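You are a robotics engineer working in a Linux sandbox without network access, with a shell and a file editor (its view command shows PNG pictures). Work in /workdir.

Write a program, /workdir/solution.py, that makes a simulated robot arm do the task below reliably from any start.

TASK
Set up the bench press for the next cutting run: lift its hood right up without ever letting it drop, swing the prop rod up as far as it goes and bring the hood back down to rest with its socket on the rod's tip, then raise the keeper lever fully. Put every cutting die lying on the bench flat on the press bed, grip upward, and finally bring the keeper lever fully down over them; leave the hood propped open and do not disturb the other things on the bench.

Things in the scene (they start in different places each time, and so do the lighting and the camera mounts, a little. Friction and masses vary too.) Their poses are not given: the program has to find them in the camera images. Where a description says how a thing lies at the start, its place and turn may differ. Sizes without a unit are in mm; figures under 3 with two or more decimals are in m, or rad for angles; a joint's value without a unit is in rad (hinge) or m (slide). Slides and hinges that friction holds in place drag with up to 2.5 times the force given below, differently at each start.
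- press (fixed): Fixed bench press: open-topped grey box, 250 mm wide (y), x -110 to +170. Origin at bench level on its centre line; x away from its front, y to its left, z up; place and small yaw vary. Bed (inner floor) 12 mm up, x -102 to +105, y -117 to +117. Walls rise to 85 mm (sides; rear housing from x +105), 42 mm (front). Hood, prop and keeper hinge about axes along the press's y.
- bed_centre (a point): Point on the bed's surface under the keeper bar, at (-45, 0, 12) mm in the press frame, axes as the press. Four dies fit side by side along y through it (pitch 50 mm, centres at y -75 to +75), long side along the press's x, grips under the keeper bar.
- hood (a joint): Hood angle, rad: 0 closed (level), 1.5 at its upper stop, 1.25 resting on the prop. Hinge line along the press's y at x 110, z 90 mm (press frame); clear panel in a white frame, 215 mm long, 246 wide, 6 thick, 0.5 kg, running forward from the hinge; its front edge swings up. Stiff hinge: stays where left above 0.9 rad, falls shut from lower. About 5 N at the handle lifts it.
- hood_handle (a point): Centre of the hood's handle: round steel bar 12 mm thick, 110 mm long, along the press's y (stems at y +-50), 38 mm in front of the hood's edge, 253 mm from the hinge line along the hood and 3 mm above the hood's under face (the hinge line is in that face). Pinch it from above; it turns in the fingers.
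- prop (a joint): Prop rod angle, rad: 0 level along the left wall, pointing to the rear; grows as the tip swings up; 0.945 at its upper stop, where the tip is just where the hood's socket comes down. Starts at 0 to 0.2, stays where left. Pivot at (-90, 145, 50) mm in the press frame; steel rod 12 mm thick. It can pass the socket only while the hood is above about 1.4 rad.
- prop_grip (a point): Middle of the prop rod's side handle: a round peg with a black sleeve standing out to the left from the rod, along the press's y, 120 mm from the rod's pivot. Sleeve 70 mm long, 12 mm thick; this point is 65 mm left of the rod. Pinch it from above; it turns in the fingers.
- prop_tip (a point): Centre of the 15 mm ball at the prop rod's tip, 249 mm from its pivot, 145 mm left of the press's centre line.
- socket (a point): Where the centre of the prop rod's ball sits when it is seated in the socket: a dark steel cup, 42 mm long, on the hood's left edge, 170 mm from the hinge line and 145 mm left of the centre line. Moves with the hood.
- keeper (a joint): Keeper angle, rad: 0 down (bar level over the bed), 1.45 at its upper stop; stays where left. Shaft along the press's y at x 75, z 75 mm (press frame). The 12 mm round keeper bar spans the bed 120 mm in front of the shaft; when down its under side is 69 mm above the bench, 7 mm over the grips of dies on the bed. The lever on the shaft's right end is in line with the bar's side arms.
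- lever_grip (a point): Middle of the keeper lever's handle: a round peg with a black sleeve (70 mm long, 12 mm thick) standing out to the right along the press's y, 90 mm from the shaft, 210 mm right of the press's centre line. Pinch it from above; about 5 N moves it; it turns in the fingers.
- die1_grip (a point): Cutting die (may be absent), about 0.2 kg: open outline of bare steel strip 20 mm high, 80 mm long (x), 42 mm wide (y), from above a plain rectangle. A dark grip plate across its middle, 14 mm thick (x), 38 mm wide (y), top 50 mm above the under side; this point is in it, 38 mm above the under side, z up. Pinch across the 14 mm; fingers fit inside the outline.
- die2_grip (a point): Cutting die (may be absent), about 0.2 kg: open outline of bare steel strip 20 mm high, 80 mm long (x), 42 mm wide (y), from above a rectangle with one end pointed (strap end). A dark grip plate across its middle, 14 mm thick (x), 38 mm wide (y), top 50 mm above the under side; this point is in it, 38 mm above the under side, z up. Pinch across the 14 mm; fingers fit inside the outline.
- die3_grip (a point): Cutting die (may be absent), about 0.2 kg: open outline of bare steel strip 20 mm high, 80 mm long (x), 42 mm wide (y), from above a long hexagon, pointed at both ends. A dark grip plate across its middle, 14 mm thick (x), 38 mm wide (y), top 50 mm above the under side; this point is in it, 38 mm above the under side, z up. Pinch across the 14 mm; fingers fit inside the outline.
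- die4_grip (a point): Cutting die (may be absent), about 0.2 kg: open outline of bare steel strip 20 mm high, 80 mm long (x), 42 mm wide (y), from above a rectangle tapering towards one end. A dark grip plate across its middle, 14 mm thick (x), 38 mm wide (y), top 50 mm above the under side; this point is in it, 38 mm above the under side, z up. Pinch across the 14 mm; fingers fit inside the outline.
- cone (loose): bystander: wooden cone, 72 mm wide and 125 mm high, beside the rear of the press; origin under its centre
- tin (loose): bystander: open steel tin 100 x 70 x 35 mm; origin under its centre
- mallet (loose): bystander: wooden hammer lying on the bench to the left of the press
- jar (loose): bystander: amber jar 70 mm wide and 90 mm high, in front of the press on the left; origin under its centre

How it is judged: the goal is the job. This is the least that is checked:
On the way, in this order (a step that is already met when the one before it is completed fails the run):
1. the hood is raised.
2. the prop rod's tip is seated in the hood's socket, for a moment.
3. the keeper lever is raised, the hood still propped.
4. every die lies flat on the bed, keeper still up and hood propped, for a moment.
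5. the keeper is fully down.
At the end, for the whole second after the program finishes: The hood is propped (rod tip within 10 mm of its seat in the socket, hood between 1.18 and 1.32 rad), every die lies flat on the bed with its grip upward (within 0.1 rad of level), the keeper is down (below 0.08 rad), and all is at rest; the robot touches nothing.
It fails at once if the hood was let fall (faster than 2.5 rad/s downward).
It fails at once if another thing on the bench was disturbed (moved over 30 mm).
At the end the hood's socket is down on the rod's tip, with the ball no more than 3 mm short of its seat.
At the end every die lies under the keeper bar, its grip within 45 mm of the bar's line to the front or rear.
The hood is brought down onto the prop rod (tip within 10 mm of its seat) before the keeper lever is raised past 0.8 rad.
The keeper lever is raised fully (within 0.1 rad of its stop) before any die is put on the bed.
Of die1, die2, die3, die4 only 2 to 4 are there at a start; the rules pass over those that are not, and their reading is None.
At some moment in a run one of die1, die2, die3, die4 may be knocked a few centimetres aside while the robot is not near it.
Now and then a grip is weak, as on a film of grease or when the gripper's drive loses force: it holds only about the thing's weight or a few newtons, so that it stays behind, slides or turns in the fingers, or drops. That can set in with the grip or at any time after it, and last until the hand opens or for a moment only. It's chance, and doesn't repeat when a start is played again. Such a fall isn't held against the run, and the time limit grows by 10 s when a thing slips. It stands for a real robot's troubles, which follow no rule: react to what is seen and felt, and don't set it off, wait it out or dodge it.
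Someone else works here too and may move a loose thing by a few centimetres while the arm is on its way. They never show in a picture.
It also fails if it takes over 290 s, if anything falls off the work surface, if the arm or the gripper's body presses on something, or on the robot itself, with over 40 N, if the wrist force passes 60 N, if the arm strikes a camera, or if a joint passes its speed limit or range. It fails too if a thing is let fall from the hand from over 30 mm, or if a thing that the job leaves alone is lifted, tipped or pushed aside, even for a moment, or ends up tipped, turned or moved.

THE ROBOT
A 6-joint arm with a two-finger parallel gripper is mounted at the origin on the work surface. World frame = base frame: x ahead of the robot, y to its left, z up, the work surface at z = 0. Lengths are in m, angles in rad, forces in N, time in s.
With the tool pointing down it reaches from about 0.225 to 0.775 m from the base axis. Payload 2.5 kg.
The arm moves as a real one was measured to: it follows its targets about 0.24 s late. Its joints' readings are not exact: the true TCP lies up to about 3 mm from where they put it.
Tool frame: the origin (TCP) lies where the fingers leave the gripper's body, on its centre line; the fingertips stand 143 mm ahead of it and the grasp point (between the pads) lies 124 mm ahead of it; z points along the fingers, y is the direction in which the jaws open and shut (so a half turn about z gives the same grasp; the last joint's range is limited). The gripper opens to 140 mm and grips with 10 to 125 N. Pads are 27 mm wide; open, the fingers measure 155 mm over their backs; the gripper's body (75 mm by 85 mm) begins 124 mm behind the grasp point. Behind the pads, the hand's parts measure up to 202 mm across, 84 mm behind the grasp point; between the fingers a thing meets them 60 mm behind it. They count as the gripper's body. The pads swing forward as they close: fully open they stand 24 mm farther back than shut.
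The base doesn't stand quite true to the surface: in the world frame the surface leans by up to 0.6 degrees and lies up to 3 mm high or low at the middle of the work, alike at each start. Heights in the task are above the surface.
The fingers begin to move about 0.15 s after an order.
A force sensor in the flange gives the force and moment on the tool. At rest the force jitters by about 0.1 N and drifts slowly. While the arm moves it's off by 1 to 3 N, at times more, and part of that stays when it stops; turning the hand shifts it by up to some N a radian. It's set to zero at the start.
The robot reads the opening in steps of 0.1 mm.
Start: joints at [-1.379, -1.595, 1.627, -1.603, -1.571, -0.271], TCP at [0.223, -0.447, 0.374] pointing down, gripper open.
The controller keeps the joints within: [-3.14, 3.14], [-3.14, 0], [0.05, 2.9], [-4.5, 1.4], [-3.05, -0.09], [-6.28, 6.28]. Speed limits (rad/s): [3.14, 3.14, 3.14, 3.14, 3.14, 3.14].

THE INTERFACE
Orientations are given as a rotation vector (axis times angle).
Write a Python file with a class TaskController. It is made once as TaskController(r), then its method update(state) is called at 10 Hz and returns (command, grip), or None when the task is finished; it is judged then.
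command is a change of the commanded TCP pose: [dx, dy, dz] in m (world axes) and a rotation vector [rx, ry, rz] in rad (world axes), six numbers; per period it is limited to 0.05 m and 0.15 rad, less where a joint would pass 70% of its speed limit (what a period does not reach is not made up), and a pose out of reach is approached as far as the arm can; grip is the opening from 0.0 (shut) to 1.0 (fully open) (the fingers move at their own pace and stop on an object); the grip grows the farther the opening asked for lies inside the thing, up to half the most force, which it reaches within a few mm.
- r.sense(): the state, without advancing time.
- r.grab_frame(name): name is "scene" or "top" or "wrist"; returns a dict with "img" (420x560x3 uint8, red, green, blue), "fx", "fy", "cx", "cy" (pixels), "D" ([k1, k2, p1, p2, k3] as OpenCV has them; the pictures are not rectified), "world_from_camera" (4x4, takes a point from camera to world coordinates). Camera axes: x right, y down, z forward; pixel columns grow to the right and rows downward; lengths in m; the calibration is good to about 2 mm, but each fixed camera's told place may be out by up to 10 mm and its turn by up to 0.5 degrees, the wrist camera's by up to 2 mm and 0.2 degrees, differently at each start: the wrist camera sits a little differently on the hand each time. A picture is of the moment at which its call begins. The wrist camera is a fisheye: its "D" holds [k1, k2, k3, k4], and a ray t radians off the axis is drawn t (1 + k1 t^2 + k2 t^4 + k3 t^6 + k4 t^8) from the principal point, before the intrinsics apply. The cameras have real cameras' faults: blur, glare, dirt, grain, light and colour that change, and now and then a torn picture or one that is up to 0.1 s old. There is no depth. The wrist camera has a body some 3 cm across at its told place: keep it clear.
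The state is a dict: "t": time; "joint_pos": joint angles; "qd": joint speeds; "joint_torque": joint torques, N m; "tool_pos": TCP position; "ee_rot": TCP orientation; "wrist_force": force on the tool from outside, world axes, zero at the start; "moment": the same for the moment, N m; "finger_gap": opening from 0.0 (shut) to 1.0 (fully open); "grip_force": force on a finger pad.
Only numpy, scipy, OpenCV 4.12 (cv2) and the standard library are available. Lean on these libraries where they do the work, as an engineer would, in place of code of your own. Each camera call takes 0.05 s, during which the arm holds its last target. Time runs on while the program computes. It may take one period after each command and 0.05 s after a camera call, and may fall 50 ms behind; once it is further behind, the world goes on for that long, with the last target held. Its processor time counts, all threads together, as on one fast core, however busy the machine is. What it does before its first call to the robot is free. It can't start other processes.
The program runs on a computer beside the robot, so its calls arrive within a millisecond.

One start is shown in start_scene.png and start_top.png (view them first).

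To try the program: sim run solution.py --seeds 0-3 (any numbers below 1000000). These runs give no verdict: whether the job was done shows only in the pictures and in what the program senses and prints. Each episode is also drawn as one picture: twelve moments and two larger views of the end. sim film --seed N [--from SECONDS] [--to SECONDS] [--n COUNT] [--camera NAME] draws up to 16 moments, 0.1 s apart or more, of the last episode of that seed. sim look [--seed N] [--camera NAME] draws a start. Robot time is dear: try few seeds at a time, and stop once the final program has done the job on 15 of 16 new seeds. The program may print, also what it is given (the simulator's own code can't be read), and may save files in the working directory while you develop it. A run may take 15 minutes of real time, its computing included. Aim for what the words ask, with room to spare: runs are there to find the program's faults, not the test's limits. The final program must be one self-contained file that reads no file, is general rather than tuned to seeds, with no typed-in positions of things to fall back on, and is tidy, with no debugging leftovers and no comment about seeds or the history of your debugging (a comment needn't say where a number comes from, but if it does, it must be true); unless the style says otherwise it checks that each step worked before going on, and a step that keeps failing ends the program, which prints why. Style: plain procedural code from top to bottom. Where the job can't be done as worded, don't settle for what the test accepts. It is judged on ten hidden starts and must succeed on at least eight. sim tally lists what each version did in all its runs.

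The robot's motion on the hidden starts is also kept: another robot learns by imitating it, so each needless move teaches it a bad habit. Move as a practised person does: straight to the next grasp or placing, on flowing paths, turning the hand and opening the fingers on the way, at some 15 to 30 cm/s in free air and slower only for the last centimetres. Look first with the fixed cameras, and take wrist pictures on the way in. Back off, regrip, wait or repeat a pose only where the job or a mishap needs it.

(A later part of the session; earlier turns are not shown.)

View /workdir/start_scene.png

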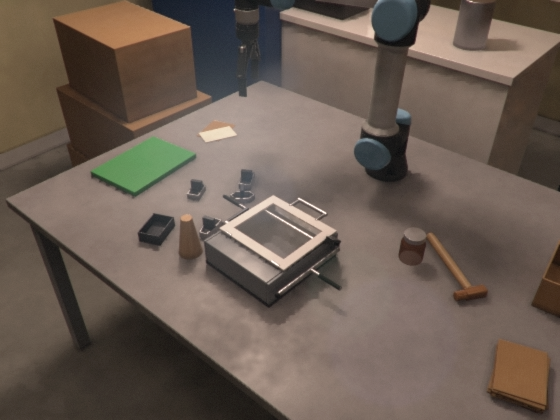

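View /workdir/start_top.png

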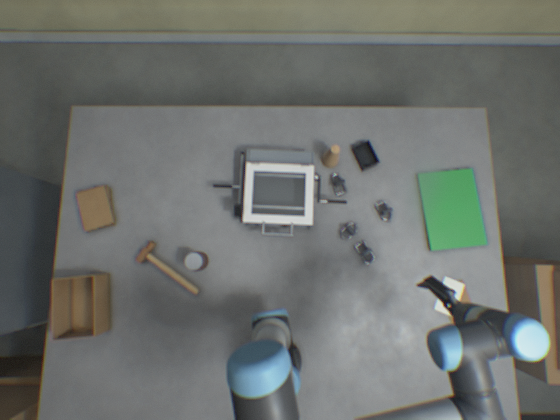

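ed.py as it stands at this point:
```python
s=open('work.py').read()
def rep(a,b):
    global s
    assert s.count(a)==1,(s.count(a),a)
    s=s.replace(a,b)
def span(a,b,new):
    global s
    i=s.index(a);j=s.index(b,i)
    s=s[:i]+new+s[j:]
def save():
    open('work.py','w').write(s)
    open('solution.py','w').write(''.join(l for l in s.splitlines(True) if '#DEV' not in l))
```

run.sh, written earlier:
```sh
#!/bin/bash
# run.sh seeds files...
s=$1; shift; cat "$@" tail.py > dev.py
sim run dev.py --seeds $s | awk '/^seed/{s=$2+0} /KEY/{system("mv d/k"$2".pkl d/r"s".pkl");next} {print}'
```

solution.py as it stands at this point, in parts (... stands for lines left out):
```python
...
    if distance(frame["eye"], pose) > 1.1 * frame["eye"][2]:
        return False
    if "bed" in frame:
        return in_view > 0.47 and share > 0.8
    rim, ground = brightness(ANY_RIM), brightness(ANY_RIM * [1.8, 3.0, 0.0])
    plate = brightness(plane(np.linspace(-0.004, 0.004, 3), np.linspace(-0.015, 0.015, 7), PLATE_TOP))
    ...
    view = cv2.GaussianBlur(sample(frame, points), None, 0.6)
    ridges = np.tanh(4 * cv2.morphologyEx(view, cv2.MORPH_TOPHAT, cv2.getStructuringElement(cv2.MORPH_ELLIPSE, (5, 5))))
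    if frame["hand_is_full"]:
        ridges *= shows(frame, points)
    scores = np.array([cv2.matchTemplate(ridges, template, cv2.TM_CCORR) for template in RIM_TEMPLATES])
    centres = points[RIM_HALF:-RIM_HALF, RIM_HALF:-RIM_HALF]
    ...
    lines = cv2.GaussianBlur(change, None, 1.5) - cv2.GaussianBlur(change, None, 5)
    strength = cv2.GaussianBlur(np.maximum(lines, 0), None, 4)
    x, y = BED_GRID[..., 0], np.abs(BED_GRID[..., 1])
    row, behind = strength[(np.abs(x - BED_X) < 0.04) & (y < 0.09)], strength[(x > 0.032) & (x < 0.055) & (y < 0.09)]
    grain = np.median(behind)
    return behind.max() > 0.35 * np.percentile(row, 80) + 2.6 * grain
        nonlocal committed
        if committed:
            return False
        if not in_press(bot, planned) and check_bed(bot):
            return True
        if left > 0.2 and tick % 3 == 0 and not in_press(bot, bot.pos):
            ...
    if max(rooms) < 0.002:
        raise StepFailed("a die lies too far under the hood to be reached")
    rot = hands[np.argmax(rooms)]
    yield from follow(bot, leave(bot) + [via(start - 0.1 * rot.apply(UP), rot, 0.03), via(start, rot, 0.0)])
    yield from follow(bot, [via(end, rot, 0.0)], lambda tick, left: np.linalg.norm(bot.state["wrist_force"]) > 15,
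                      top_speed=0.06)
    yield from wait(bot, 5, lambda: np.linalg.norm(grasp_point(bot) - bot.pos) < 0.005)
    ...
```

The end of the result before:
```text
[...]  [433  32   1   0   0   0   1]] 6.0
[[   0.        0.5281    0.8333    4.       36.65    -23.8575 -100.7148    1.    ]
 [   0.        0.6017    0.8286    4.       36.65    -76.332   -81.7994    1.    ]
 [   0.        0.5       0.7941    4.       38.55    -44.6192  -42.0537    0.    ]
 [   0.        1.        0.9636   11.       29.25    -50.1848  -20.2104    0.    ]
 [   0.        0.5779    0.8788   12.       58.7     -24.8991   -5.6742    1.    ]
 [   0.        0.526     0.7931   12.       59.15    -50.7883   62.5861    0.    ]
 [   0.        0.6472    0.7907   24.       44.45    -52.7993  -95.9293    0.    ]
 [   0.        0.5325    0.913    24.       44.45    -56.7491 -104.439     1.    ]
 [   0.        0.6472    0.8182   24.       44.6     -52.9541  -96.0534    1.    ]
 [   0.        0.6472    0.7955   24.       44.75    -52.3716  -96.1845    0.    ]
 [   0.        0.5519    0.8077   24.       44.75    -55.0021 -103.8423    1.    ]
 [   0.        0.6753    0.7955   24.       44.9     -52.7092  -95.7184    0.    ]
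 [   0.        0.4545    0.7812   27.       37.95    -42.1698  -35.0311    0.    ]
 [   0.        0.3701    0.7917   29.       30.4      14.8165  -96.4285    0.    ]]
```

```bash
cd /workdir; python3 - <<'E'
from ed import *
rep("ridges *= in_wrist_view(frame, points)","ridges *= shows(frame, points)")
rep("return in_view > 0.47 and share > 0.8","return in_view > 0.85 and share > 0.73 or in_view > 0.4 and share > 0.9")
save()
E
./run.sh 21,24,28,31 work.py | grep -v drawn
```

```text
seed 21: ran (68.2 s)
  peaks (forces smoothed over 0.04 s; joint_speed as a share of its limit): {'wrist_N': 33.06, 'joint_speed': 0.35}; upsets: ['die1 knocked at 43.1 s']
  printed:
    hood 8.0 1.508 True; prop 13.4 0.990 True; hood 17.7 1.255 True; keeper 23.1 1.454 True; dies [([133.0, -510.0], 9), ([-24.0, -457.0], 9), ([128.0, -403.0], 6), ([-164.0, -513.0], 4)] [ 0.5357  0.2121  0.     -0.1006] 0.0 0.0013
    put 29.6 -0.081 1.2 0.0 0.02 3 1.07; put 37.0 -0.027 -0.1 0.0 0.02 3 1.02; put 45.3 0.027 0.9 0.0 0.02 3 1.02; draw 45.5 -0.0030094558552946015 -0.03898059035939118 [0.012, 0.012, 0.012, 0.012]
    48.3 [-0.045  0.027  0.012]
    A loaded die was not seen in its slot; looking for it.
    put 59.4 0.081 -2.1 0.0 0.02 3 1.05; rear 0.18; keeper 65.7 -0.034 True; rear 0.84; end [([-45.0, -40.0], 11), ([-45.0, -80.0], 21), ([-45.0, 81.0], 3), ([-46.0, 27.0], 6)]
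    The press is set up with 4 dies.
seed 24: ran (50.35 s)
  peaks (forces smoothed over 0.04 s; joint_speed as a share of its limit): {'wrist_N': 29.65, 'joint_speed': 0.48}; upsets: ['die2 was moved 35 mm at 0.6 s', 'die3 knocked at 36.1 s']
  printed:
    hood 7.0 1.508 True; prop 12.3 0.975 True; hood 16.6 1.254 True; keeper 22.2 1.468 True; dies [([-14.0, -330.0], 10), ([-253.0, -367.0], 10), ([-97.0, -241.0], 9)] [ 0.5864 -0.0069 -0.0009 -0.0076] 0.0 -0.0005
    put 28.1 -0.081 -0.3 0.0 0.02 2 1.01; put 34.5 -0.027 0.3 0.0 0.02 3 1.04; put 42.0 0.027 -2.6 0.0 0.02 3 1.02; rear 0.15; keeper 47.8 -0.008 True; rear 0.22; end [([-34.0, -50.0], 8), ([-45.0, 27.0], 3), ([-42.0, -91.0], 10)]
    The press is set up with 3 dies.
seed 28: ran (44.3 s)
  peaks (forces smoothed over 0.04 s; joint_speed as a share of its limit): {'wrist_N': 31.99, 'joint_speed': 0.33}; upsets: ['die4 knocked at 32.0 s']
  printed:
    hood 7.5 1.508 True; prop 13.2 1.007 True; hood 17.5 1.254 True; keeper 23.1 1.471 True; dies [([122.0, -374.0], 10), ([-87.0, -354.0], 10)] [ 0.5688  0.1001 -0.0023 -0.1234] 0.0 -0.0007
    put 29.3 -0.081 -0.4 0.0 0.02 3 1.00; put 36.3 -0.027 6.2 0.0 0.02 3 1.02; rear 0.38; keeper 41.8 -0.000 True; rear 0.64; end [([-45.0, -27.0], 3), ([-61.0, -94.0], 6)]
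    The press is set up with 2 dies.
seed 31: ran (60.0 s)
  peaks (forces smoothed over 0.04 s; joint_speed as a share of its limit): {'wrist_N': 29.56, 'joint_speed': 0.32}; upsets: ['die1 was moved 18 mm at 24.7 s', 'die3 knocked at 38.8 s']
  printed:
    hood 7.5 1.509 True; prop 12.7 0.967 True; hood 17.0 1.254 True; keeper 22.4 1.453 True; dies [([-181.0, -553.0], 6), ([-50.0, -447.0], 11), ([-229.0, -435.0], 10)] [ 0.5655  0.1219 -0.0026 -0.0083] 0.0 0.0034
    put 29.4 -0.081 -0.2 0.0 0.02 3 1.03; put 36.9 -0.027 -2.1 0.0 0.02 3 1.10; replan 39.2 39.2 3 True [-0.1383 -0.3731  0.14  ]; put 45.8 0.027 -1.6 0.0 0.02 3 1.01; draw 46.0 -0.01068567619108515 -0.08018409003972762 [0.012, 0.012, 0.012, 0.012]
    48.8 [-0.045  0.027  0.012]
    A loaded die was not seen in its slot; looking for it.
    rear 0.59; keeper 57.5 -0.030 True; rear 0.53; end [([-49.0, -81.0], 7), ([-47.0, -26.0], 8), ([-48.0, 26.0], 2)]
    The press is set up with 3 dies.
4 run
```

```bash
cd /workdir; python3 - <<'E'
from ed import *
rep("if not in_press(bot, planned) and check_bed(bot):","if check_bed(bot):")
rep('''    yield from follow(bot, leave(bot) + [via(start - 0.1 * rot.apply(UP), rot, 0.03), via(start, rot, 0.0)])
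''','''    route = leave(bot) + [via(start - 0.1 * rot.apply(UP), rot, 0.03), via(start, rot, 0.0)]
    if not (yield from follow(bot, route, lambda tick, left: check_bed(bot))):
        return
''')
rep("(x < 0.055) & (y < 0.09)","(x < 0.055) & (y < 0.08)")
save()
E
python3 - <<'E'
s=open('/workdir/inj.py').read()
s=s[:s.index('EV=[')]+'''EV=[lambda p,b:abs(p[1])<20, lambda p,b:b.held and p[2]>125, lambda p,b:b.held and _nb(b)==1 and p[1]>-40]
_rb=rim_behind_row;_n=[]
def rim_behind_row(b,e):
    _n.append(1);return _rb(b,e) or len(_n)==2
'''
open('/workdir/inj.py','w').write(s)
E
./run.sh 14-15 work.py inj.py | grep -v drawn; sed -n '1,75p;560,1200p' solution.py | head -c 25000
```

```bash
cd /workdir; sed -n '/^def reach_die/,$p' solution.py; wc -l solution.py; awk 'length>120{print FNR": "$0}' solution.py
```

```text
seed 14: ran (82.6 s)
  peaks (forces smoothed over 0.04 s; joint_speed as a share of its limit): {'wrist_N': 30.4, 'joint_speed': 0.32}; upsets: ['die4 knocked at 53.1 s']
  printed:
    
    INJECT 4.2 [-142.    0.   89.]
    hood 4.4 0.001 False; The hood did not reach its stop; taking hold again.
    hood 8.8 1.508 True; prop 14.3 1.011 True; hood 18.6 1.254 True; keeper 24.2 1.468 True; dies [([-124.0, -581.0], 5), ([-135.0, -427.0], 11), ([-230.0, -573.0], 5), ([9.0, -323.0], 7)] [ 0.5747  0.1188 -0.0001  0.0768] 0.0 0.0012
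    
    INJECT 27.9 [ -18. -264.  134.]
    28.1 True [-0.036  -0.2173  0.1491]
    A die got out of the fingers; looking for it.
    put 33.8 -0.027 0.4 0.8 0.007 3 1.07; put 41.0 -0.081 -0.9 0.0 0.02 3 1.09; 48.0 The loaded dies are not as they were left; looking over the bed.
    put 51.3 0.027 -0.4 0.0 0.02 1 1.00; 56.6 True [-0.2266 -0.5664  0.0883]
    A die got out of the fingers; looking for it.
    put 63.2 0.081 -1.6 0.0 0.02 3 1.01; rear 0.29; keeper 69.0 -0.001 True; rear 0.37; keeper 72.0 1.466 True; A die seems to have been knocked out of the row; looking over the bed.
    keeper 80.2 -0.001 True; end [([-46.0, 31.0], 13), ([-46.0, -81.0], 28), ([-63.0, -12.0], 26), ([-45.0, 80.0], 9)]
    The press is set up with 4 dies.
seed 15: ran (77.61 s, 0.06 s of it while the program computed)
  peaks (forces smoothed over 0.04 s; joint_speed as a share of its limit): {'wrist_N': 36.49, 'joint_speed': 0.35}; upsets: ['die3 knocked at 36.4 s']
  printed:
    
    INJECT 4.2 [-144.    0.   88.]
    hood 4.4 0.003 False; The hood did not reach its stop; taking hold again.
    hood 8.8 1.508 True; prop 14.3 1.010 True; hood 18.6 1.254 True; keeper 24.3 1.478 True; dies [([-32.0, -428.0], 11), ([-22.0, -524.0], 8), ([30.0, -337.0], 10), ([-134.0, -311.0], 9)] [ 0.5745  0.0898  0.0008 -0.1225] 0.0 -0.0014
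    
    INJECT 28.9 [   5. -295.  127.]
    29.1 True [-0.0124 -0.2638  0.1395]
    A die got out of the fingers; looking for it.
    put 34.2 -0.081 0.2 0.0 0.02 3 1.07; 
    INJECT 39.2 [-47. -36. 132.]
    SLID 39.5 0.0 20.017982125282288
    39.5 True [-0.045  -0.0282  0.1018]
    A die got out of the fingers; looking for it.
    45.6083 The loaded dies are not as they were left; looking over the bed.
    put 48.9 0.027 -0.4 0.0 0.02 1 1.00; replan 51.4 51.4083 3 True [-0.0376 -0.3887  0.1365]; put 58.1 0.081 -0.4 0.0 0.02 3 1.02; rear 0.21; keeper 64.0 0.003 True; rear 0.25; keeper 67.1 1.477 True; A die seems to have been knocked out of the row; looking over the bed.
    keeper 75.2 0.003 True; end [([-43.0, 28.0], 15), ([-43.0, 81.0], 9), ([-43.0, -80.0], 34), ([-23.0, -32.0], 26)]
    The press is set up with 4 dies.
2 run
"""Set up the bench press: prop the hood open, raise the keeper, load the dies, lower the keeper.

The job is the generator set_up_press(), which yields one command per control period.
Poses of things are arrays (x, y, z, yaw) in the world. The hand is steered by its grasp point.
"""
import itertools
from types import SimpleNamespace

import cv2
import numpy as np
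from scipy.optimize import least_squares, linear_sum_assignment, minimize
from scipy.spatial.transform import Rotation, Slerp

cv2.setNumThreads(1)

# ---------------------------------------------------------------- robot
PERIOD = 0.1
LONGEST_STEP = 0.033
GRASP_AHEAD = 0.124
FULL_GAP = 0.140
OPEN_GAP = 0.042
FIRM, LIGHT, GENTLE = 0.003, 0.002, 0.0016  # how far inside a thing the jaws are sent; lighter grips yield at a stop
FREE_SPEED, ACCELERATION, TURN_SPEED = 0.27, 0.8, 1.3
CREEP = 0.012                    # speed when feeling for a stop
YIELD = 3e-5                     # m per N of side force
CURVE_CUT = 0.009                # m that the arm runs inside a curve, per m/s^2 of turning
TRIES = 4
UP = np.array([0.0, 0.0, 1.0])
# Boxes (centre, half sizes) round the hand at OPEN_GAP, in tool axes from the grasp point:
# pads, their backs, fingers, knuckles, body, wrist and camera.
HAND_BOXES = np.array([[(0, 0, -5), (14, 30, 24)], [(0, 0, -39), (14, 38, 11)], [(0, 0, -72), (19, 57, 22)],
                       [(0, 0, -125), (20, 68, 31)], [(0, 0, -174), (38, 43, 50)], [(0, 0, -300), (44, 44, 76)],
                       [(73, -16, -205), (18, 18, 18)]]) / 1000
FINGERS_COLUMN, FINGERTIPS_ROW, HELD_DIE_ROW = 294, 221, 204  # where the hand shows in wrist pictures
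ROOM, ROOM_AT_SLOT = 0.020, 0.007  # clearance wanted on a planned move, and the least allowed over the bed

# ---------------------------------------------------------------- press, in its own frame
# A hinge's handle lies `radius` from its pivot; at angle 0 it points along x with sign `points`.
# It is pinched `sink` deeper than the grasp point, because it rolls towards the fingertips as it rises.
HOOD = SimpleNamespace(name="hood", pivot=np.array([0.110, 0.0, 0.090]), radius=0.253,
                       points=-1, phase=0.012, top=1.5, speed=0.20, sink=0.005)
PROP = SimpleNamespace(name="prop", pivot=np.array([-0.090, 0.210, 0.050]), radius=0.120,
                       points=1, phase=0.0, top=0.945, speed=0.11, sink=0.003)
KEEPER = SimpleNamespace(name="keeper", pivot=np.array([0.075, -0.210, 0.075]), radius=0.090,
                         points=-1, phase=0.0, top=1.45, speed=0.10, sink=0.0)
HOOD_PROPPED = 1.25
KEEPER_AT_START = 0.035          # the middle of the play that the closed hood leaves it
HOOD_LENGTH, HOOD_HALF_WIDTH, HOOD_TOP, FRAME_WIDTH = 0.215, 0.123, 0.096, 0.030
HOOD_MIDDLE = HOOD.pivot[0] - HOOD_LENGTH / 2
HANDLE_THICKNESS = 0.012
ROLLING = 0.005                  # m per rad that a rising handle rolls along the pads
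HANDLE_PITCH = -0.15             # the hand leans back at the handles, to keep its camera off the hood
BED_X, BED_Z = -0.045, 0.012
SLOTS = (-0.081, -0.027, 0.027, 0.081)  # filled from the right, so that the wrist camera passes over the loaded dies
BESIDE_HOOD = (BED_X, -0.19, 0.215)  # on the way between the bed and the raised lever
CARRY_HEIGHT, LIFT_HEIGHT = 0.160, 0.120  # of the grasp point, over the press and over the open bench

# ---------------------------------------------------------------- dies, in their own frame
RIM_HEIGHT, PLATE_TOP, PLATE_THICKNESS, GRIP_HEIGHT = 0.020, 0.050, 0.014, 0.045
LONGEST_JUMP = 0.08              # a sighting farther than this from a die is of another die
DIE_BOX = np.array([[(0, 0, 10), (40, 21, 10)]]) / 1000
OUTLINES = [np.array(corners) / 1000 for corners in (
    [(-38, -19), (38, -19), (38, 19), (-38, 19)],
    [(-38, -19), (20, -19), (38, 0), (20, 19), (-38, 19)],
    [(-38, 0), (-19, -19), (19, -19), (38, 0), (19, 19), (-19, 19)],
    [(-38, -19), (0, -19), (38, -10), (38, 10), (0, 19), (-38, 19)])]


class StepFailed(Exception):
    """A step of the job could not be done."""


# ================================================================ geometry
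def turn(yaw):
    c, s = np.cos(yaw), np.sin(yaw)
    """Take the target back to about where the lagging hand can stop."""
    place = (2 * grasp_point(bot) + bot.pos) / 3
    for _ in range(2):
        yield from step(bot, place, bot.rot)


def let_go(bot):
    """Stop where the hand is and open the fingers."""
    bot.gap = OPEN_GAP
    yield from step(bot, grasp_point(bot), bot.rot)
    yield from wait(bot, 8, lambda: finger_gap(bot) > 0.017)


# ================================================================ keeping clear
def rod(a, b, radius):
    """Balls (x, y, z, radius) along a line."""
    return np.linspace([*a, radius], [*b, radius], 2 + int(np.linalg.norm(np.subtract(a, b)) / 0.014))


def open_press_balls():
    """The press with its hood propped and its keeper up, as balls in its own frame."""
    left = np.array([0.0, 1.0, 0.0])
    edge = HOOD.pivot + HOOD_LENGTH * spoke(HOOD, HOOD_PROPPED)
    handle, lever = handle_at(HOOD, HOOD_PROPPED), handle_at(KEEPER, KEEPER.top)
    shaft = KEEPER.pivot * [1, 0, 1]
    bar = shaft + 0.120 * spoke(KEEPER, KEEPER.top)
    prop = PROP.pivot - 0.065 * left
    rods = [rod(middle - half * left, middle + half * left, 0.006)
            for middle, half in ((edge, 0.123), (handle, 0.055), (bar, 0.11), (shaft, 0.14), ([-0.106, 0, 0.036], 0.12))]
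    rods += [rod(lever - 0.035 * left, lever + 0.07 * left, 0.006),
             rod(KEEPER.pivot + 0.07 * left, lever + 0.07 * left, 0.008),
             rod(prop, prop + 0.249 * spoke(PROP, PROP.top), 0.006)]
    for y in (-0.121, 0.121):
        rods += [rod([-0.106, y, z], [0.166, y, z], 0.004) for z in (0.055, 0.081)]
        rods.append(rod(HOOD.pivot + y * left, edge + y * left, 0.005))
    return np.vstack(rods)


def cone_balls(bot):
    return np.linspace([*bot.cone[:2], 0.02, 0.038], [*bot.cone[:2], 0.112, 0.022], 7)


def obstacles(bot, die):
    """Balls, in the press frame, round all that the hand must miss while it loads a die."""
    plates = [rod(*to_local(bot.press, to_world(other.pose, [[0, -0.012, 0.04], [0, 0.012, 0.04]])), 0.01)
              for other in known_dies(bot) if other is not die]
    return np.vstack([open_press_balls(), cone_balls(bot), *plates])


def clearance(bot, balls, boxes, pos, rot):
    """Least distance between balls in the press frame and boxes carried through a series of world poses."""
    offsets = to_world(bot.press, balls[:, :3]) - np.reshape(pos, (-1, 1, 3))
    centres = np.moveaxis(offsets @ rot.as_matrix(), -1, 0).astype(np.float32, order="C")
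    gaps = [np.linalg.norm(np.maximum(np.abs(centres - middle) - half, 0), axis=0)
            for middle, half in np.float32(boxes)[..., None, None]]
    return (np.min(gaps, 0) - balls[:, 3]).min()


# ================================================================ hood, prop and keeper
def at_press(bot, point, rounding=0.06):
    """A waypoint given in the press frame, with the hand held as for the handles."""
    return via(to_world(bot.press, point), hand_down(bot.press[3], pitch=HANDLE_PITCH), rounding)


def hold_point(bot, hinge, angle):
    """Where the grasp point goes to pinch a handle, in the press frame."""
    return handle_at(hinge, angle) + [bot.felt_shift, bot.lever_shift * (hinge is KEEPER), -hinge.sink]


def down_to_handle(bot, hinge, angle, height=0.07):
    point = hold_point(bot, hinge, angle)
    return [at_press(bot, point + height * np.array([HANDLE_PITCH, 0, 1]), height - 0.03), at_press(bot, point, 0.0)]


def choose_lever_shift(bot):
    """Where along its sleeve to pinch the keeper lever so that the hand stays clear of the cone."""
    arc = handle_at(KEEPER, np.linspace(0, KEEPER.top, 12))
    rot = hand_down(bot.press[3], pitch=HANDLE_PITCH)
    return max((0.0, 0.012, -0.012, 0.024, -0.024), key=lambda shift: min(
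        ROOM, clearance(bot, cone_balls(bot), HAND_BOXES, to_world(bot.press, arc + [0, shift, 0]), rot)))


def hand_on_arc(bot, hinge):
    """The hand's angle about a hinge, its distance from the axis and its place along the axis."""
    x, y, z = to_local(bot.press, grasp_point(bot)) - hinge.pivot - [bot.felt_shift, 0, -hinge.sink]
    return np.arctan2(z, hinge.points * x) - hinge.phase, np.hypot(x, z), y


def swing(bot, hinge, goal):
    """Carry a pinched handle round its hinge, yielding to side forces. Returns whether a stop was felt at `goal`."""
    angle, _, side = hand_on_arc(bot, hinge)
    way = 1 if goal == hinge.top else -1
    creep, early = (0.008, 0.002) if goal == 0 else (CREEP, 0.0)  # the keeper's lower stop is the hardest
    speed, drags = 0.0, [8.0] * 3
    while holding(bot):
        reached, radius, _ = hand_on_arc(bot, hinge)
        force = (bot.state["wrist_force"] - bot.free_force) @ turn(bot.press[3])
        drag = -way * force @ spoke(hinge, reached + np.pi / 2)
        short = way * (goal - reached) * hinge.radius
        if short < 0.007 and drag > max(np.median(drags[-8:]) + 4.5, 9.0):
            return True
        if short < -0.014 or np.linalg.norm(force) > 42 or abs(radius - hinge.radius) > 0.025:
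            return False
        if goal == 0 and short < 0.025:
            bot.gap = HANDLE_THICKNESS - LIGHT
        drags.append(drag)
        speed = min(hinge.speed, speed + 0.04, max(creep, 3.5 * (way * (goal - angle) * hinge.radius - early)))
        angle += way * speed * PERIOD / hinge.radius
        # Aim at the radius the handle asks for, allowing for its rolling and for the lagging arm cutting the curve.
        radius += YIELD * force @ spoke(hinge, reached) + CURVE_CUT * speed ** 2 / radius
        radius += ROLLING * np.sin(angle) * max(angle - reached, 0)
        side += YIELD * force[1]
        point = hinge.pivot + radius * spoke(hinge, angle) + [bot.felt_shift, side, -hinge.sink]
        yield from step(bot, to_world(bot.press, point), bot.rot)
    return False


def work_hinge(bot, hinge, goal):
    """With the fingers round its handle, swing a hinge to its stop at `goal`; regrip if the handle gets away."""
    for _ in range(TRIES):
        squeeze = LIGHT if goal == 0 and hand_on_arc(bot, hinge)[0] < 0.5 else FIRM
        gripped = yield from pinch(bot, HANDLE_THICKNESS, squeeze)
        if gripped and hinge is HOOD and hand_on_arc(bot, hinge)[0] < 0.1:
            # The closed hood's handle pulls the hand to where it really is; the other handles share that error.
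            pull = grasp_point(bot) - bot.pos + YIELD * (bot.state["wrist_force"] - bot.free_force)
            bot.felt_shift += pull @ turn(bot.press[3])[:, 0]
        done = gripped and (yield from swing(bot, hinge, goal))
        left_at = hand_on_arc(bot, hinge)[0]
        yield from let_go(bot)
        if done:
            return
        print(f"The {hinge.name} did not reach its stop; taking hold again.")
        yield from wait(bot, 5)
        if hinge is HOOD:
            angle = read_angle(take_picture(bot, "scene"), bot.scene_press, HOOD, 0.0, HOOD.top)
            angle = 0.0 if angle < 0.5 else angle
        else:
            angle = read_angle(take_picture(bot, "wrist"), bot.press, hinge,
                               max(left_at - 0.6, 0.0), min(left_at + 0.6, hinge.top))
        route = down_to_handle(bot, hinge, angle, 0.05)
        between_fingers = abs(bot.rot.inv().apply(route[-1].pos - bot.pos)[1]) < 0.012
        yield from follow(bot, route[1:] if between_fingers else [via(bot.pos + 0.03 * UP, bot.rot, 0.02)] + route)
    raise StepFailed(f"the {hinge.name} could not be brought to {goal} rad")


def raise_hood(bot):
    """Go to the hood's handle, noting the dies and refining the press's pose on the way, and lift it right up."""
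    fits = []

    def refine():
        press, agreement = fit_press(take_picture(bot, "wrist"), bot.press, fit_height=True)
        if agreement > 0.5:
            fits.append(press)
            bot.press = np.median(fits[-5:], 0)

    def watch(tick, left):
        if left < 0.15 and (tick % 2 == 0 or left < 0.04):
            refine()
        elif left > 0.15 and tick % 3 == 0:
            scan_bench(bot)
        if left < 0.05 and not fits:
            raise StepFailed("the wrist camera cannot make out the hood")

    bot.gap = OPEN_GAP
    yield from follow(bot, lambda: down_to_handle(bot, HOOD, 0.0, 0.11), watch)
    yield from work_hinge(bot, HOOD, HOOD.top)


def past_hood(bot, angle, side):
    """Waypoints that slide the open fingers off the raised hood's handle, sideways, and round the hood's corner."""
    x, _, z = handle_at(HOOD, angle)
    return [at_press(bot, [x - 0.004, side * 0.09, z + 0.025], 0.04), at_press(bot, [x - 0.04, side * 0.215, z + 0.01])]


def prop_hood(bot, prop_angle):
    """Swing the prop rod up, then bring the hood down until its socket rests on the rod."""
    yield from follow(bot, past_hood(bot, HOOD.top, 1) + down_to_handle(bot, PROP, prop_angle))
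    yield from work_hinge(bot, PROP, PROP.top)
    yield from follow(bot, [down_to_handle(bot, PROP, PROP.top)[0], *past_hood(bot, HOOD.top, 1)[::-1],
                            down_to_handle(bot, HOOD, HOOD.top)[1]])
    yield from work_hinge(bot, HOOD, HOOD_PROPPED)


def raise_keeper(bot):
    """Raise the keeper. Returns the empty bed as the top camera showed it with the keeper down and up."""
    def watch(tick, left):
        if left < 0.25 and tick % 4 == 0:
            scan_bench(bot)

    bot.lever_shift = choose_lever_shift(bot)
    yield from follow(bot, past_hood(bot, HOOD_PROPPED, -1) + down_to_handle(bot, KEEPER, KEEPER_AT_START), watch)
    with_keeper_down = bed_from_top(bot)
    yield from work_hinge(bot, KEEPER, KEEPER.top)
    scan_bench(bot)
    return with_keeper_down, bed_from_top(bot)


# ================================================================ loading the dies
def grasp_pose(die_pose, grasp):
    yaw = grasp.yaw + half_turns_off(die_pose[3] - grasp.yaw)
    return via(die_pose[:3] + GRIP_HEIGHT * UP, hand_down(yaw, grasp.lean), 0.0)


def slot_pose(bot, slot, lean):
    return via(to_world(bot.press, [BED_X, slot, BED_Z + GRIP_HEIGHT]), hand_down(bot.press[3], lean), 0.0)


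def above(point, rounding):
    return via(np.array([*point.pos[:2], CARRY_HEIGHT]), point.rot, rounding)


def is_clear(bot, die, y, margin):
    """Whether a die put under the keeper bar at y would be `margin` clear of the other dies."""
    outlines = [to_local(bot.press, to_world(other.sightings[-1], RIMS[0][0]))
                for other in known_dies(bot) if other is not die]
    return not any(np.all(np.abs(outline[:, :2] - [BED_X, y]) - margin < [0.042, 0.023], 1).any() for outline in outlines)


def free_slots(bot, die):
    """The slots that are clear for a die, each eased a little to one side if need be."""
    eased = [[slot + ease for ease in (0, 0.004, -0.004, 0.008, -0.008) if is_clear(bot, die, slot + ease, 0.005)]
             for slot in SLOTS]
    return [places[0] for places in eased if places]


def hand_fits(bot, balls, slot, lean):
    place = slot_pose(bot, slot, lean)
    return lean == 0 or clearance(bot, balls, HAND_BOXES, place.pos, place.rot) > ROOM_AT_SLOT


def choose_grasp(bot, die, balls):
    """The yaw and lean with the least turning that leave the hand room both at the die and at a free slot."""
    nearest = half_turns_off(die.pose[3] - bot.press[3])
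    slots = free_slots(bot, die)
    grasps = []
    for lean in np.radians([0, 12, -12, 24, -24, 36, -36, 46, -46]):
        if not any(hand_fits(bot, balls, slot, lean) for slot in slots):
            continue
        for twist in (nearest, nearest - np.copysign(np.pi, nearest)):
            grasp = SimpleNamespace(yaw=bot.press[3] + twist, lean=lean)
            pick = grasp_pose(die.pose, grasp)
            room = min(ROOM, clearance(bot, balls, HAND_BOXES, [pick.pos, pick.pos + 0.02 * UP], pick.rot))
            if room > 0.002:
                grasps.append((room - 0.010 * abs(lean) - 0.003 * abs(twist), grasp))
    if not grasps:
        raise StepFailed("there is no room for the hand at a die or on the bed")
    return max(grasps, key=lambda rated: rated[0])[1]


def way_out(bot, pick, far, aside, gate):
    """Waypoints from a die to `far`: up, shifted by `aside`, and through a point before the lever at y = `gate`."""
    x, y, _ = to_local(bot.press, pick.pos) + [*aside, 0]
    far_x, far_y, far_z = to_local(bot.press, far.pos)
    gated = gate is not None and y + 0.03 < gate < far_y
    height = LIFT_HEIGHT if gated and y + 0.09 < gate else max(CARRY_HEIGHT, far_z)
    route = [pick, via(to_world(bot.press, [x, y, height]), pick.rot, 0.06 if y < -0.24 else 0.035)]
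    if any(aside):
        route.insert(1, via(pick.pos - 0.045 * pick.rot.apply(UP), pick.rot, 0.02))
    if gated:
        gate_x = min(np.interp(gate, [y, far_y], [x, far_x]), BED_X - 0.01)
        rot = Slerp([y, gate + 0.06], Rotation.concatenate([pick.rot, far.rot]))(gate)
        route.append(via(to_world(bot.press, [gate_x, gate, CARRY_HEIGHT]), rot))
    return route + [far]


def choose_way(bot, pick, far, balls, lean=None):
    """The shortest way_out with room to spare, else the roomiest. `lean` is given if a die is carried."""
    enough = min(ROOM, clearance(bot, balls, HAND_BOXES, pick.pos, pick.rot) - 0.001)
    routes = {way: way_out(bot, pick, far, *way) for way in itertools.product(
        [(0, 0), (-0.04, 0), (0, -0.04), (-0.05, -0.05), (0, -0.11), (-0.09, 0)], [None, -0.19, -0.28])}
    lengths = {way: np.linalg.norm(np.diff([point.pos for point in route], axis=0), axis=1).sum() + 0.1 * any(way[0])
               for way, route in routes.items()}
    rooms = {}
    for way in sorted(routes, key=lengths.get):
        path = smooth_path(routes[way])
        pos, rot = poses_along(routes[way], path, np.linspace(0.02, path[1][-1], 24))
        rooms[way] = clearance(bot, balls, HAND_BOXES, pos, rot)
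        if lean is not None:
            aloft, die_in_hand = pos[:, 2] > pick.pos[2] + 0.055, hand_down(0.0, lean).inv()
            rooms[way] = min(rooms[way],
                             clearance(bot, balls, DIE_BOX, pos[aloft] - GRIP_HEIGHT * UP, rot[aloft] * die_in_hand))
        if rooms[way] >= enough:
            return way
    if max(rooms.values()) < -0.003:
        raise StepFailed("there is no clear way to or from a die")
    return max(rooms, key=lambda way: rooms[way] - 0.01 * lengths[way])


def loaded_right_of(bot, y):
    """The dies on the bed that the wrist camera has in sight when the hand is over the bed at y."""
    return [die for die in known_dies(bot)
            if die is not bot.held and in_press(bot, die.pose) and to_local(bot.press, die.pose[:3])[1] < y + 0.01]


def check_bed(bot):
    """On the way out of the press, look at each loaded die again. Returns one that was passed unseen, if any."""
    def unseen():
        return [die for die in bot.dies if die.seen_at <= die.check_from]

    _, y, z = to_local(bot.press, grasp_point(bot))
    if unseen() and z > BED_Z + GRIP_HEIGHT + 0.02:
        scan_bed(bot)
    return next((die for die in unseen() if to_local(bot.press, die.pose[:3])[1] > y + 0.02), None)


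def leave(bot):
    """The first waypoints of a move, if the fingers are round the lever or down among things."""
    if np.linalg.norm(to_local(bot.press, bot.pos) - handle_at(KEEPER, KEEPER.top)) < 0.035:
        return [via(bot.pos + 0.05 * UP, bot.rot, 0.03)]
    if in_press(bot, bot.pos):
        return [above(via(bot.pos, bot.rot), 0.03)] if bot.pos[2] < CARRY_HEIGHT - 0.01 else []
    back = -bot.rot.apply(UP)
    return [via(bot.pos + back * (LIFT_HEIGHT - bot.pos[2]) / back[2], bot.rot, 0.03)] if bot.pos[2] < 0.095 else []


def travel(bot, goal, watch=None):
    """Take the empty hand to a waypoint at carrying height, round the lever and the hood."""
    lead = leave(bot)
    start = lead[0] if lead else via(bot.pos, bot.rot)
    right, left = sorted((start, goal), key=lambda point: to_local(bot.press, point.pos)[1])
    route = way_out(bot, right, left, *choose_way(bot, right, left, obstacles(bot, None)))
    yield from follow(bot, lead + (route if right is start else route[::-1])[1:], watch)


def reach_die(bot, die, grasp, balls):
    """Bring the open fingers round a die's grip, steering by wrist pictures. False if the plan no longer holds."""
    planned, lead = die.pose, leave(bot)
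    far = lead[0] if lead else via(bot.pos, bot.rot)
    way = choose_way(bot, grasp_pose(planned, grasp), far, balls)
    close_by = (distance(bot.pos, planned) < 0.05 and 0.03 < bot.pos[2] - planned[2] - GRIP_HEIGHT < 0.11
                and not any(way[0]))
    committed = False

    def route():
        pick = grasp_pose(die.pose, grasp)
        if close_by:
            return [via(pick.pos + 0.06 * UP, pick.rot, 0.02), pick]
        return lead + way_out(bot, pick, far, *way)[-2::-1]

    def watch(tick, left):
        nonlocal committed
        if committed:
            return False
        if check_bed(bot):
            return True
        if left > 0.2 and tick % 3 == 0 and not in_press(bot, bot.pos):
            scan_bench(bot)
        elif left < 0.1 or left < 0.2 and tick % 2 == 0:
            look_at(bot, die)
        committed = left < 0.05
        moved = distance(die.pose, planned) > 0.012 or abs(half_turns_off(die.pose[3] - planned[3])) > 0.25
        return moved or committed and not just_confirmed(bot, die, grasp.lean)

    return (yield from follow(bot, route, watch))


def set_down(bot, route, watch=None):
    """Carry the held die along a route and lower it at the end until it stands. Returns whether it got there."""
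    place, lifts, slid = route[-1], [], False

    def landed():
        return len(lifts) > 1 and lifts[-1] > np.median(lifts) + 4.0

    def feel(tick, left):
        nonlocal slid
        if left < 0.1:
            lifts.append(bot.state["wrist_force"][2])
        # A die that has slid down the pads is squeezed less, and will land early.
        slid = left < 0.035 and bot.state["grip_force"] < 0.88 * bot.first_grip_force
        return landed() or not holding(bot) or slid or watch and watch(tick, left)

    if (yield from follow(bot, route[:-1] + [via(place.pos + 0.003 * UP, place.rot, 0.0)], feel, CREEP)) or slid:
        while bot.pos[2] > place.pos[2] - 0.010 and holding(bot) and not landed():
            yield from step(bot, np.r_[place.pos[:2], bot.pos[2] - CREEP * PERIOD], bot.rot)
            lifts.append(bot.state["wrist_force"][2])
        return holding(bot)
    return landed()


def carry_to_bed(bot, die, grasp, balls):
    """Carry the held die to the first free slot, looking at the loaded dies on the way. Returns the slot, or None."""
    picked_at = bot.state["t"]

    def first_slot():
        return next((y for y in free_slots(bot, die) if hand_fits(bot, balls, y, grasp.lean)), None)

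    def unseen():
        return [other for other in loaded_right_of(bot, slot) if other.seen_at < picked_at - 1.5]

    def watch(tick, left):
        short = slot - to_local(bot.press, grasp_point(bot))[1]
        if left > 0.03 and short < 0.09 and loaded_right_of(bot, slot):
            scan_bed(bot)
            return short < 0.04 and unseen() or not is_clear(bot, die, slot, 0.002)
        return False

    pick, slot = via(bot.pos, bot.rot, 0.0), first_slot()
    if slot is None:
        return None
    over = above(slot_pose(bot, slot, grasp.lean), 0.03 if slot < SLOTS[0] + 0.02 else 0.045)
    if in_press(bot, pick.pos) and distance(pick.pos, over.pos) < 0.06:
        route = [via(np.array([*point.pos[:2], pick.pos[2] + 0.06]), point.rot, 0.02) for point in (pick, over)]
    else:
        route = way_out(bot, pick, over, *choose_way(bot, pick, over, balls, grasp.lean))[1:]
    for _ in range(TRIES):
        if (yield from set_down(bot, route + [slot_pose(bot, slot, grasp.lean)], watch)):
            return slot
        if not holding(bot):
            return None
        print("The loaded dies are not as they were left; looking over the bed.")
        yield from halt(bot)
        if unseen():
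            lookout = above(slot_pose(bot, min(slot + 0.05, 0.09), grasp.lean), 0.0)
            yield from follow(bot, leave(bot) + [lookout])
            for _ in range(8):
                yield from wait(bot, 1)
                scan_bed(bot)
                if not unseen():
                    break
        lost, slot = unseen(), first_slot()
        for other in lost:
            other.check_from = bot.state["t"]
        if lost or slot is None:
            break
        route = leave(bot) + [above(slot_pose(bot, slot, grasp.lean), 0.03)]
    over = above(via(bot.pos, bot.rot), 0.03)
    yield from set_down(bot, way_out(bot, pick, over, *choose_way(bot, pick, over, balls, grasp.lean))[::-1])
    return None


def find_again(bot, die):
    """Look for a die that is not where it was thought to be: from here, then from above. Returns whether it was found.""
```

```text
def reach_die(bot, die, grasp, balls):
    """Bring the open fingers round a die's grip, steering by wrist pictures. False if the plan no longer holds."""
    planned, lead = die.pose, leave(bot)
    far = lead[0] if lead else via(bot.pos, bot.rot)
    way = choose_way(bot, grasp_pose(planned, grasp), far, balls)
    close_by = (distance(bot.pos, planned) < 0.05 and 0.03 < bot.pos[2] - planned[2] - GRIP_HEIGHT < 0.11
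                and not any(way[0]))
    committed = False

    def route():
        pick = grasp_pose(die.pose, grasp)
        if close_by:
            return [via(pick.pos + 0.06 * UP, pick.rot, 0.02), pick]
        return lead + way_out(bot, pick, far, *way)[-2::-1]

    def watch(tick, left):
        nonlocal committed
        if committed:
            return False
        if check_bed(bot):
            return True
        if left > 0.2 and tick % 3 == 0 and not in_press(bot, bot.pos):
            scan_bench(bot)
        elif left < 0.1 or left < 0.2 and tick % 2 == 0:
            look_at(bot, die)
        committed = left < 0.05
        moved = distance(die.pose, planned) > 0.012 or abs(half_turns_off(die.pose[3] - planned[3])) > 0.25
        return moved or committed and not just_confirmed(bot, die, grasp.lean)

    return (yield from follow(bot, route, watch))


def set_down(bot, route, watch=None):
    """Carry the held die along a route and lower it at the end until it stands. Returns whether it got there."""
    place, lifts, slid = route[-1], [], False

    def landed():
        return len(lifts) > 1 and lifts[-1] > np.median(lifts) + 4.0

    def feel(tick, left):
        nonlocal slid
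        if left < 0.1:
            lifts.append(bot.state["wrist_force"][2])
        # A die that has slid down the pads is squeezed less, and will land early.
        slid = left < 0.035 and bot.state["grip_force"] < 0.88 * bot.first_grip_force
        return landed() or not holding(bot) or slid or watch and watch(tick, left)

    if (yield from follow(bot, route[:-1] + [via(place.pos + 0.003 * UP, place.rot, 0.0)], feel, CREEP)) or slid:
        while bot.pos[2] > place.pos[2] - 0.010 and holding(bot) and not landed():
            yield from step(bot, np.r_[place.pos[:2], bot.pos[2] - CREEP * PERIOD], bot.rot)
            lifts.append(bot.state["wrist_force"][2])
        return holding(bot)
    return landed()


def carry_to_bed(bot, die, grasp, balls):
    """Carry the held die to the first free slot, looking at the loaded dies on the way. Returns the slot, or None."""
    picked_at = bot.state["t"]

    def first_slot():
        return next((y for y in free_slots(bot, die) if hand_fits(bot, balls, y, grasp.lean)), None)

    def unseen():
        return [other for other in loaded_right_of(bot, slot) if other.seen_at < picked_at - 1.5]

    def watch(tick, left):
        short = slot - to_local(bot.press, grasp_point(bot))[1]
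        if left > 0.03 and short < 0.09 and loaded_right_of(bot, slot):
            scan_bed(bot)
            return short < 0.04 and unseen() or not is_clear(bot, die, slot, 0.002)
        return False

    pick, slot = via(bot.pos, bot.rot, 0.0), first_slot()
    if slot is None:
        return None
    over = above(slot_pose(bot, slot, grasp.lean), 0.03 if slot < SLOTS[0] + 0.02 else 0.045)
    if in_press(bot, pick.pos) and distance(pick.pos, over.pos) < 0.06:
        route = [via(np.array([*point.pos[:2], pick.pos[2] + 0.06]), point.rot, 0.02) for point in (pick, over)]
    else:
        route = way_out(bot, pick, over, *choose_way(bot, pick, over, balls, grasp.lean))[1:]
    for _ in range(TRIES):
        if (yield from set_down(bot, route + [slot_pose(bot, slot, grasp.lean)], watch)):
            return slot
        if not holding(bot):
            return None
        print("The loaded dies are not as they were left; looking over the bed.")
        yield from halt(bot)
        if unseen():
            lookout = above(slot_pose(bot, min(slot + 0.05, 0.09), grasp.lean), 0.0)
            yield from follow(bot, leave(bot) + [lookout])
            for _ in range(8):
                yield from wait(bot, 1)
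                scan_bed(bot)
                if not unseen():
                    break
        lost, slot = unseen(), first_slot()
        for other in lost:
            other.check_from = bot.state["t"]
        if lost or slot is None:
            break
        route = leave(bot) + [above(slot_pose(bot, slot, grasp.lean), 0.03)]
    over = above(via(bot.pos, bot.rot), 0.03)
    yield from set_down(bot, way_out(bot, pick, over, *choose_way(bot, pick, over, balls, grasp.lean))[::-1])
    return None


def find_again(bot, die):
    """Look for a die that is not where it was thought to be: from here, then from above. Returns whether it was found."""
    bot.dies = [other for other in bot.dies if other is not die]
    x, y, _ = to_local(bot.press, die.pose[:3])
    lookout = to_world(bot.press, [min(x, BED_X) if y > -0.39 else x, min(y + 0.06, 0.1), CARRY_HEIGHT + 0.02])
    for look in range(10):
        if look == 4:
            yield from travel(bot, via(lookout, hand_down(bot.press[3]), 0.0))
        yield from wait(bot, 1)
        frame = take_picture(bot, "wrist")
        note_dies(bot, dies_on_bed(bot, frame) + dies_on_bench(bot, frame, die.pose, 0.18, 5))
        for other in known_dies(bot):
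            if other.found_at >= die.seen_at and just_confirmed(bot, other):
                other.tries = die.tries
                return True
    return False


def expect_in_row(bot, die, y):
    """Note where a die has been left, and have check_bed look at it and at those to its right."""
    die.pose = np.r_[to_world(bot.press, [BED_X, y, BED_Z]), bot.press[3]]
    die.sightings = [die.pose] * 2
    for other in loaded_right_of(bot, y):
        other.check_from = bot.state["t"]


def draw_forward(bot, die, balls):
    """Reach in under the hood with the hand tilted, and slide a die back into the row with the rear finger."""
    x, y, _ = to_local(bot.press, die.pose[:3])
    yaw = bot.press[3] + np.clip(half_turns_off(die.pose[3] - bot.press[3]), -0.6, 0.6)
    start, end = to_world(bot.press, [[x, y, BED_Z + GRIP_HEIGHT + 0.005],
                                      [BED_X - (OPEN_GAP - PLATE_THICKNESS) / 2, y, BED_Z + GRIP_HEIGHT + 0.005]])
    hands = [Rotation.from_rotvec(pitch * turn(bot.press[3])[:, 1]) * hand_down(yaw) for pitch in (-0.2, -0.3, -0.4, -0.5)]
    rooms = [min(clearance(bot, balls[balls[:, 2] > 0.09], HAND_BOXES, start, rot), 0.012) for rot in hands]
    if max(rooms) < 0.002:
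        raise StepFailed("a die lies too far under the hood to be reached")
    rot = hands[np.argmax(rooms)]
    route = leave(bot) + [via(start - 0.1 * rot.apply(UP), rot, 0.03), via(start, rot, 0.0)]
    if not (yield from follow(bot, route, lambda tick, left: check_bed(bot))):
        return
    yield from follow(bot, [via(end, rot, 0.0)], lambda tick, left: np.linalg.norm(bot.state["wrist_force"]) > 15,
                      top_speed=0.06)
    yield from wait(bot, 5, lambda: np.linalg.norm(grasp_point(bot) - bot.pos) < 0.005)
    expect_in_row(bot, die, y)


def load_die(bot, die):
    """One try at putting a die in its place on the bed."""
    if in_press(bot, die.pose) and not in_press(bot, bot.pos):
        yield from travel(bot, above(slot_pose(bot, to_local(bot.press, die.pose[:3])[1], 0.0), 0.0))
    balls = obstacles(bot, die)
    if in_press(bot, die.pose) and to_local(bot.press, die.pose[:3])[0] > BED_X + 0.02:
        yield from draw_forward(bot, die, balls)
        return
    grasp = choose_grasp(bot, die, balls)
    if not (yield from reach_die(bot, die, grasp, balls)):
        for _ in range(3):
            if just_confirmed(bot, die) or check_bed(bot):
                return
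            yield from wait(bot, 1)
            look_at(bot, die)
        if not just_confirmed(bot, die):
            yield from (recover if len(die.sightings) > 3 else find_again)(bot, die)
        return
    bot.held = die
    gripped = yield from pinch(bot, PLATE_THICKNESS, GENTLE)
    slot = (yield from carry_to_bed(bot, die, grasp, balls)) if gripped else None
    bot.held = None
    if slot is not None:
        expect_in_row(bot, die, slot)
    if gripped and holding(bot):
        yield from let_go(bot)
    else:
        print("A die got out of the fingers; looking for it.")
        bot.gap = OPEN_GAP
        die.pose, die.seen_at = np.r_[grasp_point(bot)[:2], die.pose[2:]], bot.state["t"]
        yield from recover(bot, die)


def recover(bot, die):
    if not (yield from find_again(bot, die)):
        raise StepFailed("a die is not to be seen upright anywhere near where it was")


def next_die(bot):
    """The die to handle next: one out of place on the bed, else the nearest on the bench, else None."""
    def off_slot(die):
        x, y, _ = to_local(bot.press, die.pose[:3])
        return np.abs([x - BED_X, np.min(np.abs(np.subtract(SLOTS, y)))])

    on_bed = [die for die in known_dies(bot) if in_press(bot, die.pose)]
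    on_bench = [die for die in known_dies(bot) if not in_press(bot, die.pose)]
    for die in on_bed:
        if off_slot(die)[0] > 0.03:
            return die
    if on_bench and not free_slots(bot, None):
        return max(on_bed, key=lambda die: off_slot(die)[1] + 0.04 * abs(half_turns_off(die.pose[3] - bot.press[3])))
    return min(on_bench, key=lambda die: (die.tries == 0, distance(die.pose, bot.press)), default=None)


def load_dies(bot):
    """Put every die on the bed, and end with the fingers round the raised keeper lever."""
    if not known_dies(bot):
        raise StepFailed("no die was seen on the bench")
    to_lever = [at_press(bot, BESIDE_HOOD), *down_to_handle(bot, KEEPER, KEEPER.top, 0.06)]
    while True:
        die = next_die(bot)
        if die is None:
            if (yield from follow(bot, leave(bot) + to_lever, lambda tick, left: check_bed(bot) or next_die(bot))):
                return
        elif die.tries < 2 * TRIES:
            die.tries += 1
            yield from load_die(bot, die)
        else:
            raise StepFailed("a die could not be put in its place on the bed")
        missing = check_bed(bot)
        if missing:
            print("A loaded die was not seen in its slot; looking for it.")
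            yield from recover(bot, missing)


def tidy_bed(bot):
    """From the raised lever, look over the bed, put back any die that is out of the row, and return to the lever."""
    def watch(tick, left):
        if left < 0.15:
            scan_bed(bot)

    print("A die seems to have been knocked out of the row; looking over the bed.")
    yield from follow(bot, [*leave(bot), at_press(bot, BESIDE_HOOD), above(slot_pose(bot, 0.1, 0.0), 0.0)], watch)
    yield from load_dies(bot)


def lower_keeper(bot, empty_down, empty_up):
    """Bring the keeper down over the dies, making sure before and after that none has left the row."""
    if rim_behind_row(bot, empty_up):
        yield from tidy_bed(bot)
        yield from work_hinge(bot, KEEPER, 0.0)
    else:
        yield from work_hinge(bot, KEEPER, 0.0)
        if rim_behind_row(bot, empty_down):
            yield from work_hinge(bot, KEEPER, KEEPER.top)
            yield from tidy_bed(bot)
            yield from work_hinge(bot, KEEPER, 0.0)
    yield from follow(bot, down_to_handle(bot, KEEPER, 0.0)[:1], end_speed=0.1)
    yield from wait(bot, 3)


# ================================================================ the job
def survey(bot):
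    """Find the press and the cone with the fixed cameras. Returns the prop rod's angle."""
    for _ in range(TRIES):
        frames = [take_picture(bot, camera) for camera in ("top", "scene")]
        poses = [fit_press(frame, find_press(frame), fit_height=False)[0] for frame in frames]
        if distance(*poses) < 0.05 and abs(poses[0][3] - poses[1][3]) < 0.05:
            bot.top_press, bot.scene_press = poses
            bot.press = np.mean(poses, 0)
            bot.cone = find_cone(zip(frames, poses))
            return read_angle(frames[1], poses[1], PROP, 0.0, 0.2)
    raise StepFailed("the fixed cameras do not agree on where the press is")


def set_up_press(bot):
    try:
        prop_angle = survey(bot)
        yield from raise_hood(bot)
        yield from prop_hood(bot, prop_angle)
        empty_bed = yield from raise_keeper(bot)
        yield from load_dies(bot)
        yield from lower_keeper(bot, *empty_bed)
        print(f"The press is set up with {len(known_dies(bot))} dies.")
    except StepFailed as reason:
        print(f"Stopped: {reason}.")


class TaskController:
    def __init__(self, r):
        state = r.sense()
        self.bot = SimpleNamespace(r=r, state=state, rot=Rotation.from_rotvec(state["ee_rot"]), velocity=np.zeros(3),
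                                   gap=FULL_GAP, felt_shift=0.0, lever_shift=0.0, dies=[], held=None)
        self.bot.pos = grasp_point(self.bot)
        self.job = set_up_press(self.bot)

    def update(self, state):
        self.bot.state = state
        return next(self.job, None)
1174 solution.py
270:         clear &= (at_floor[..., 0] > -0.098) & (np.abs(at_floor[..., 1]) < 0.113) & (np.abs(at_wall_top[..., 1]) < 0.115)
408:     """The dies on the bed. The bed is nearly black, so most of the light on its darkest parts is glare and is taken off."""
588:             for middle, half in ((edge, 0.123), (handle, 0.055), (bar, 0.11), (shaft, 0.14), ([-0.106, 0, 0.036], 0.12))]
775:     return not any(np.all(np.abs(outline[:, :2] - [BED_X, y]) - margin < [0.042, 0.023], 1).any() for outline in outlines)
991:     """Look for a die that is not where it was thought to be: from here, then from above. Returns whether it was found."""
1022:     hands = [Rotation.from_rotvec(pitch * turn(bot.press[3])[:, 1]) * hand_down(yaw) for pitch in (-0.2, -0.3, -0.4, -0.5)]
```

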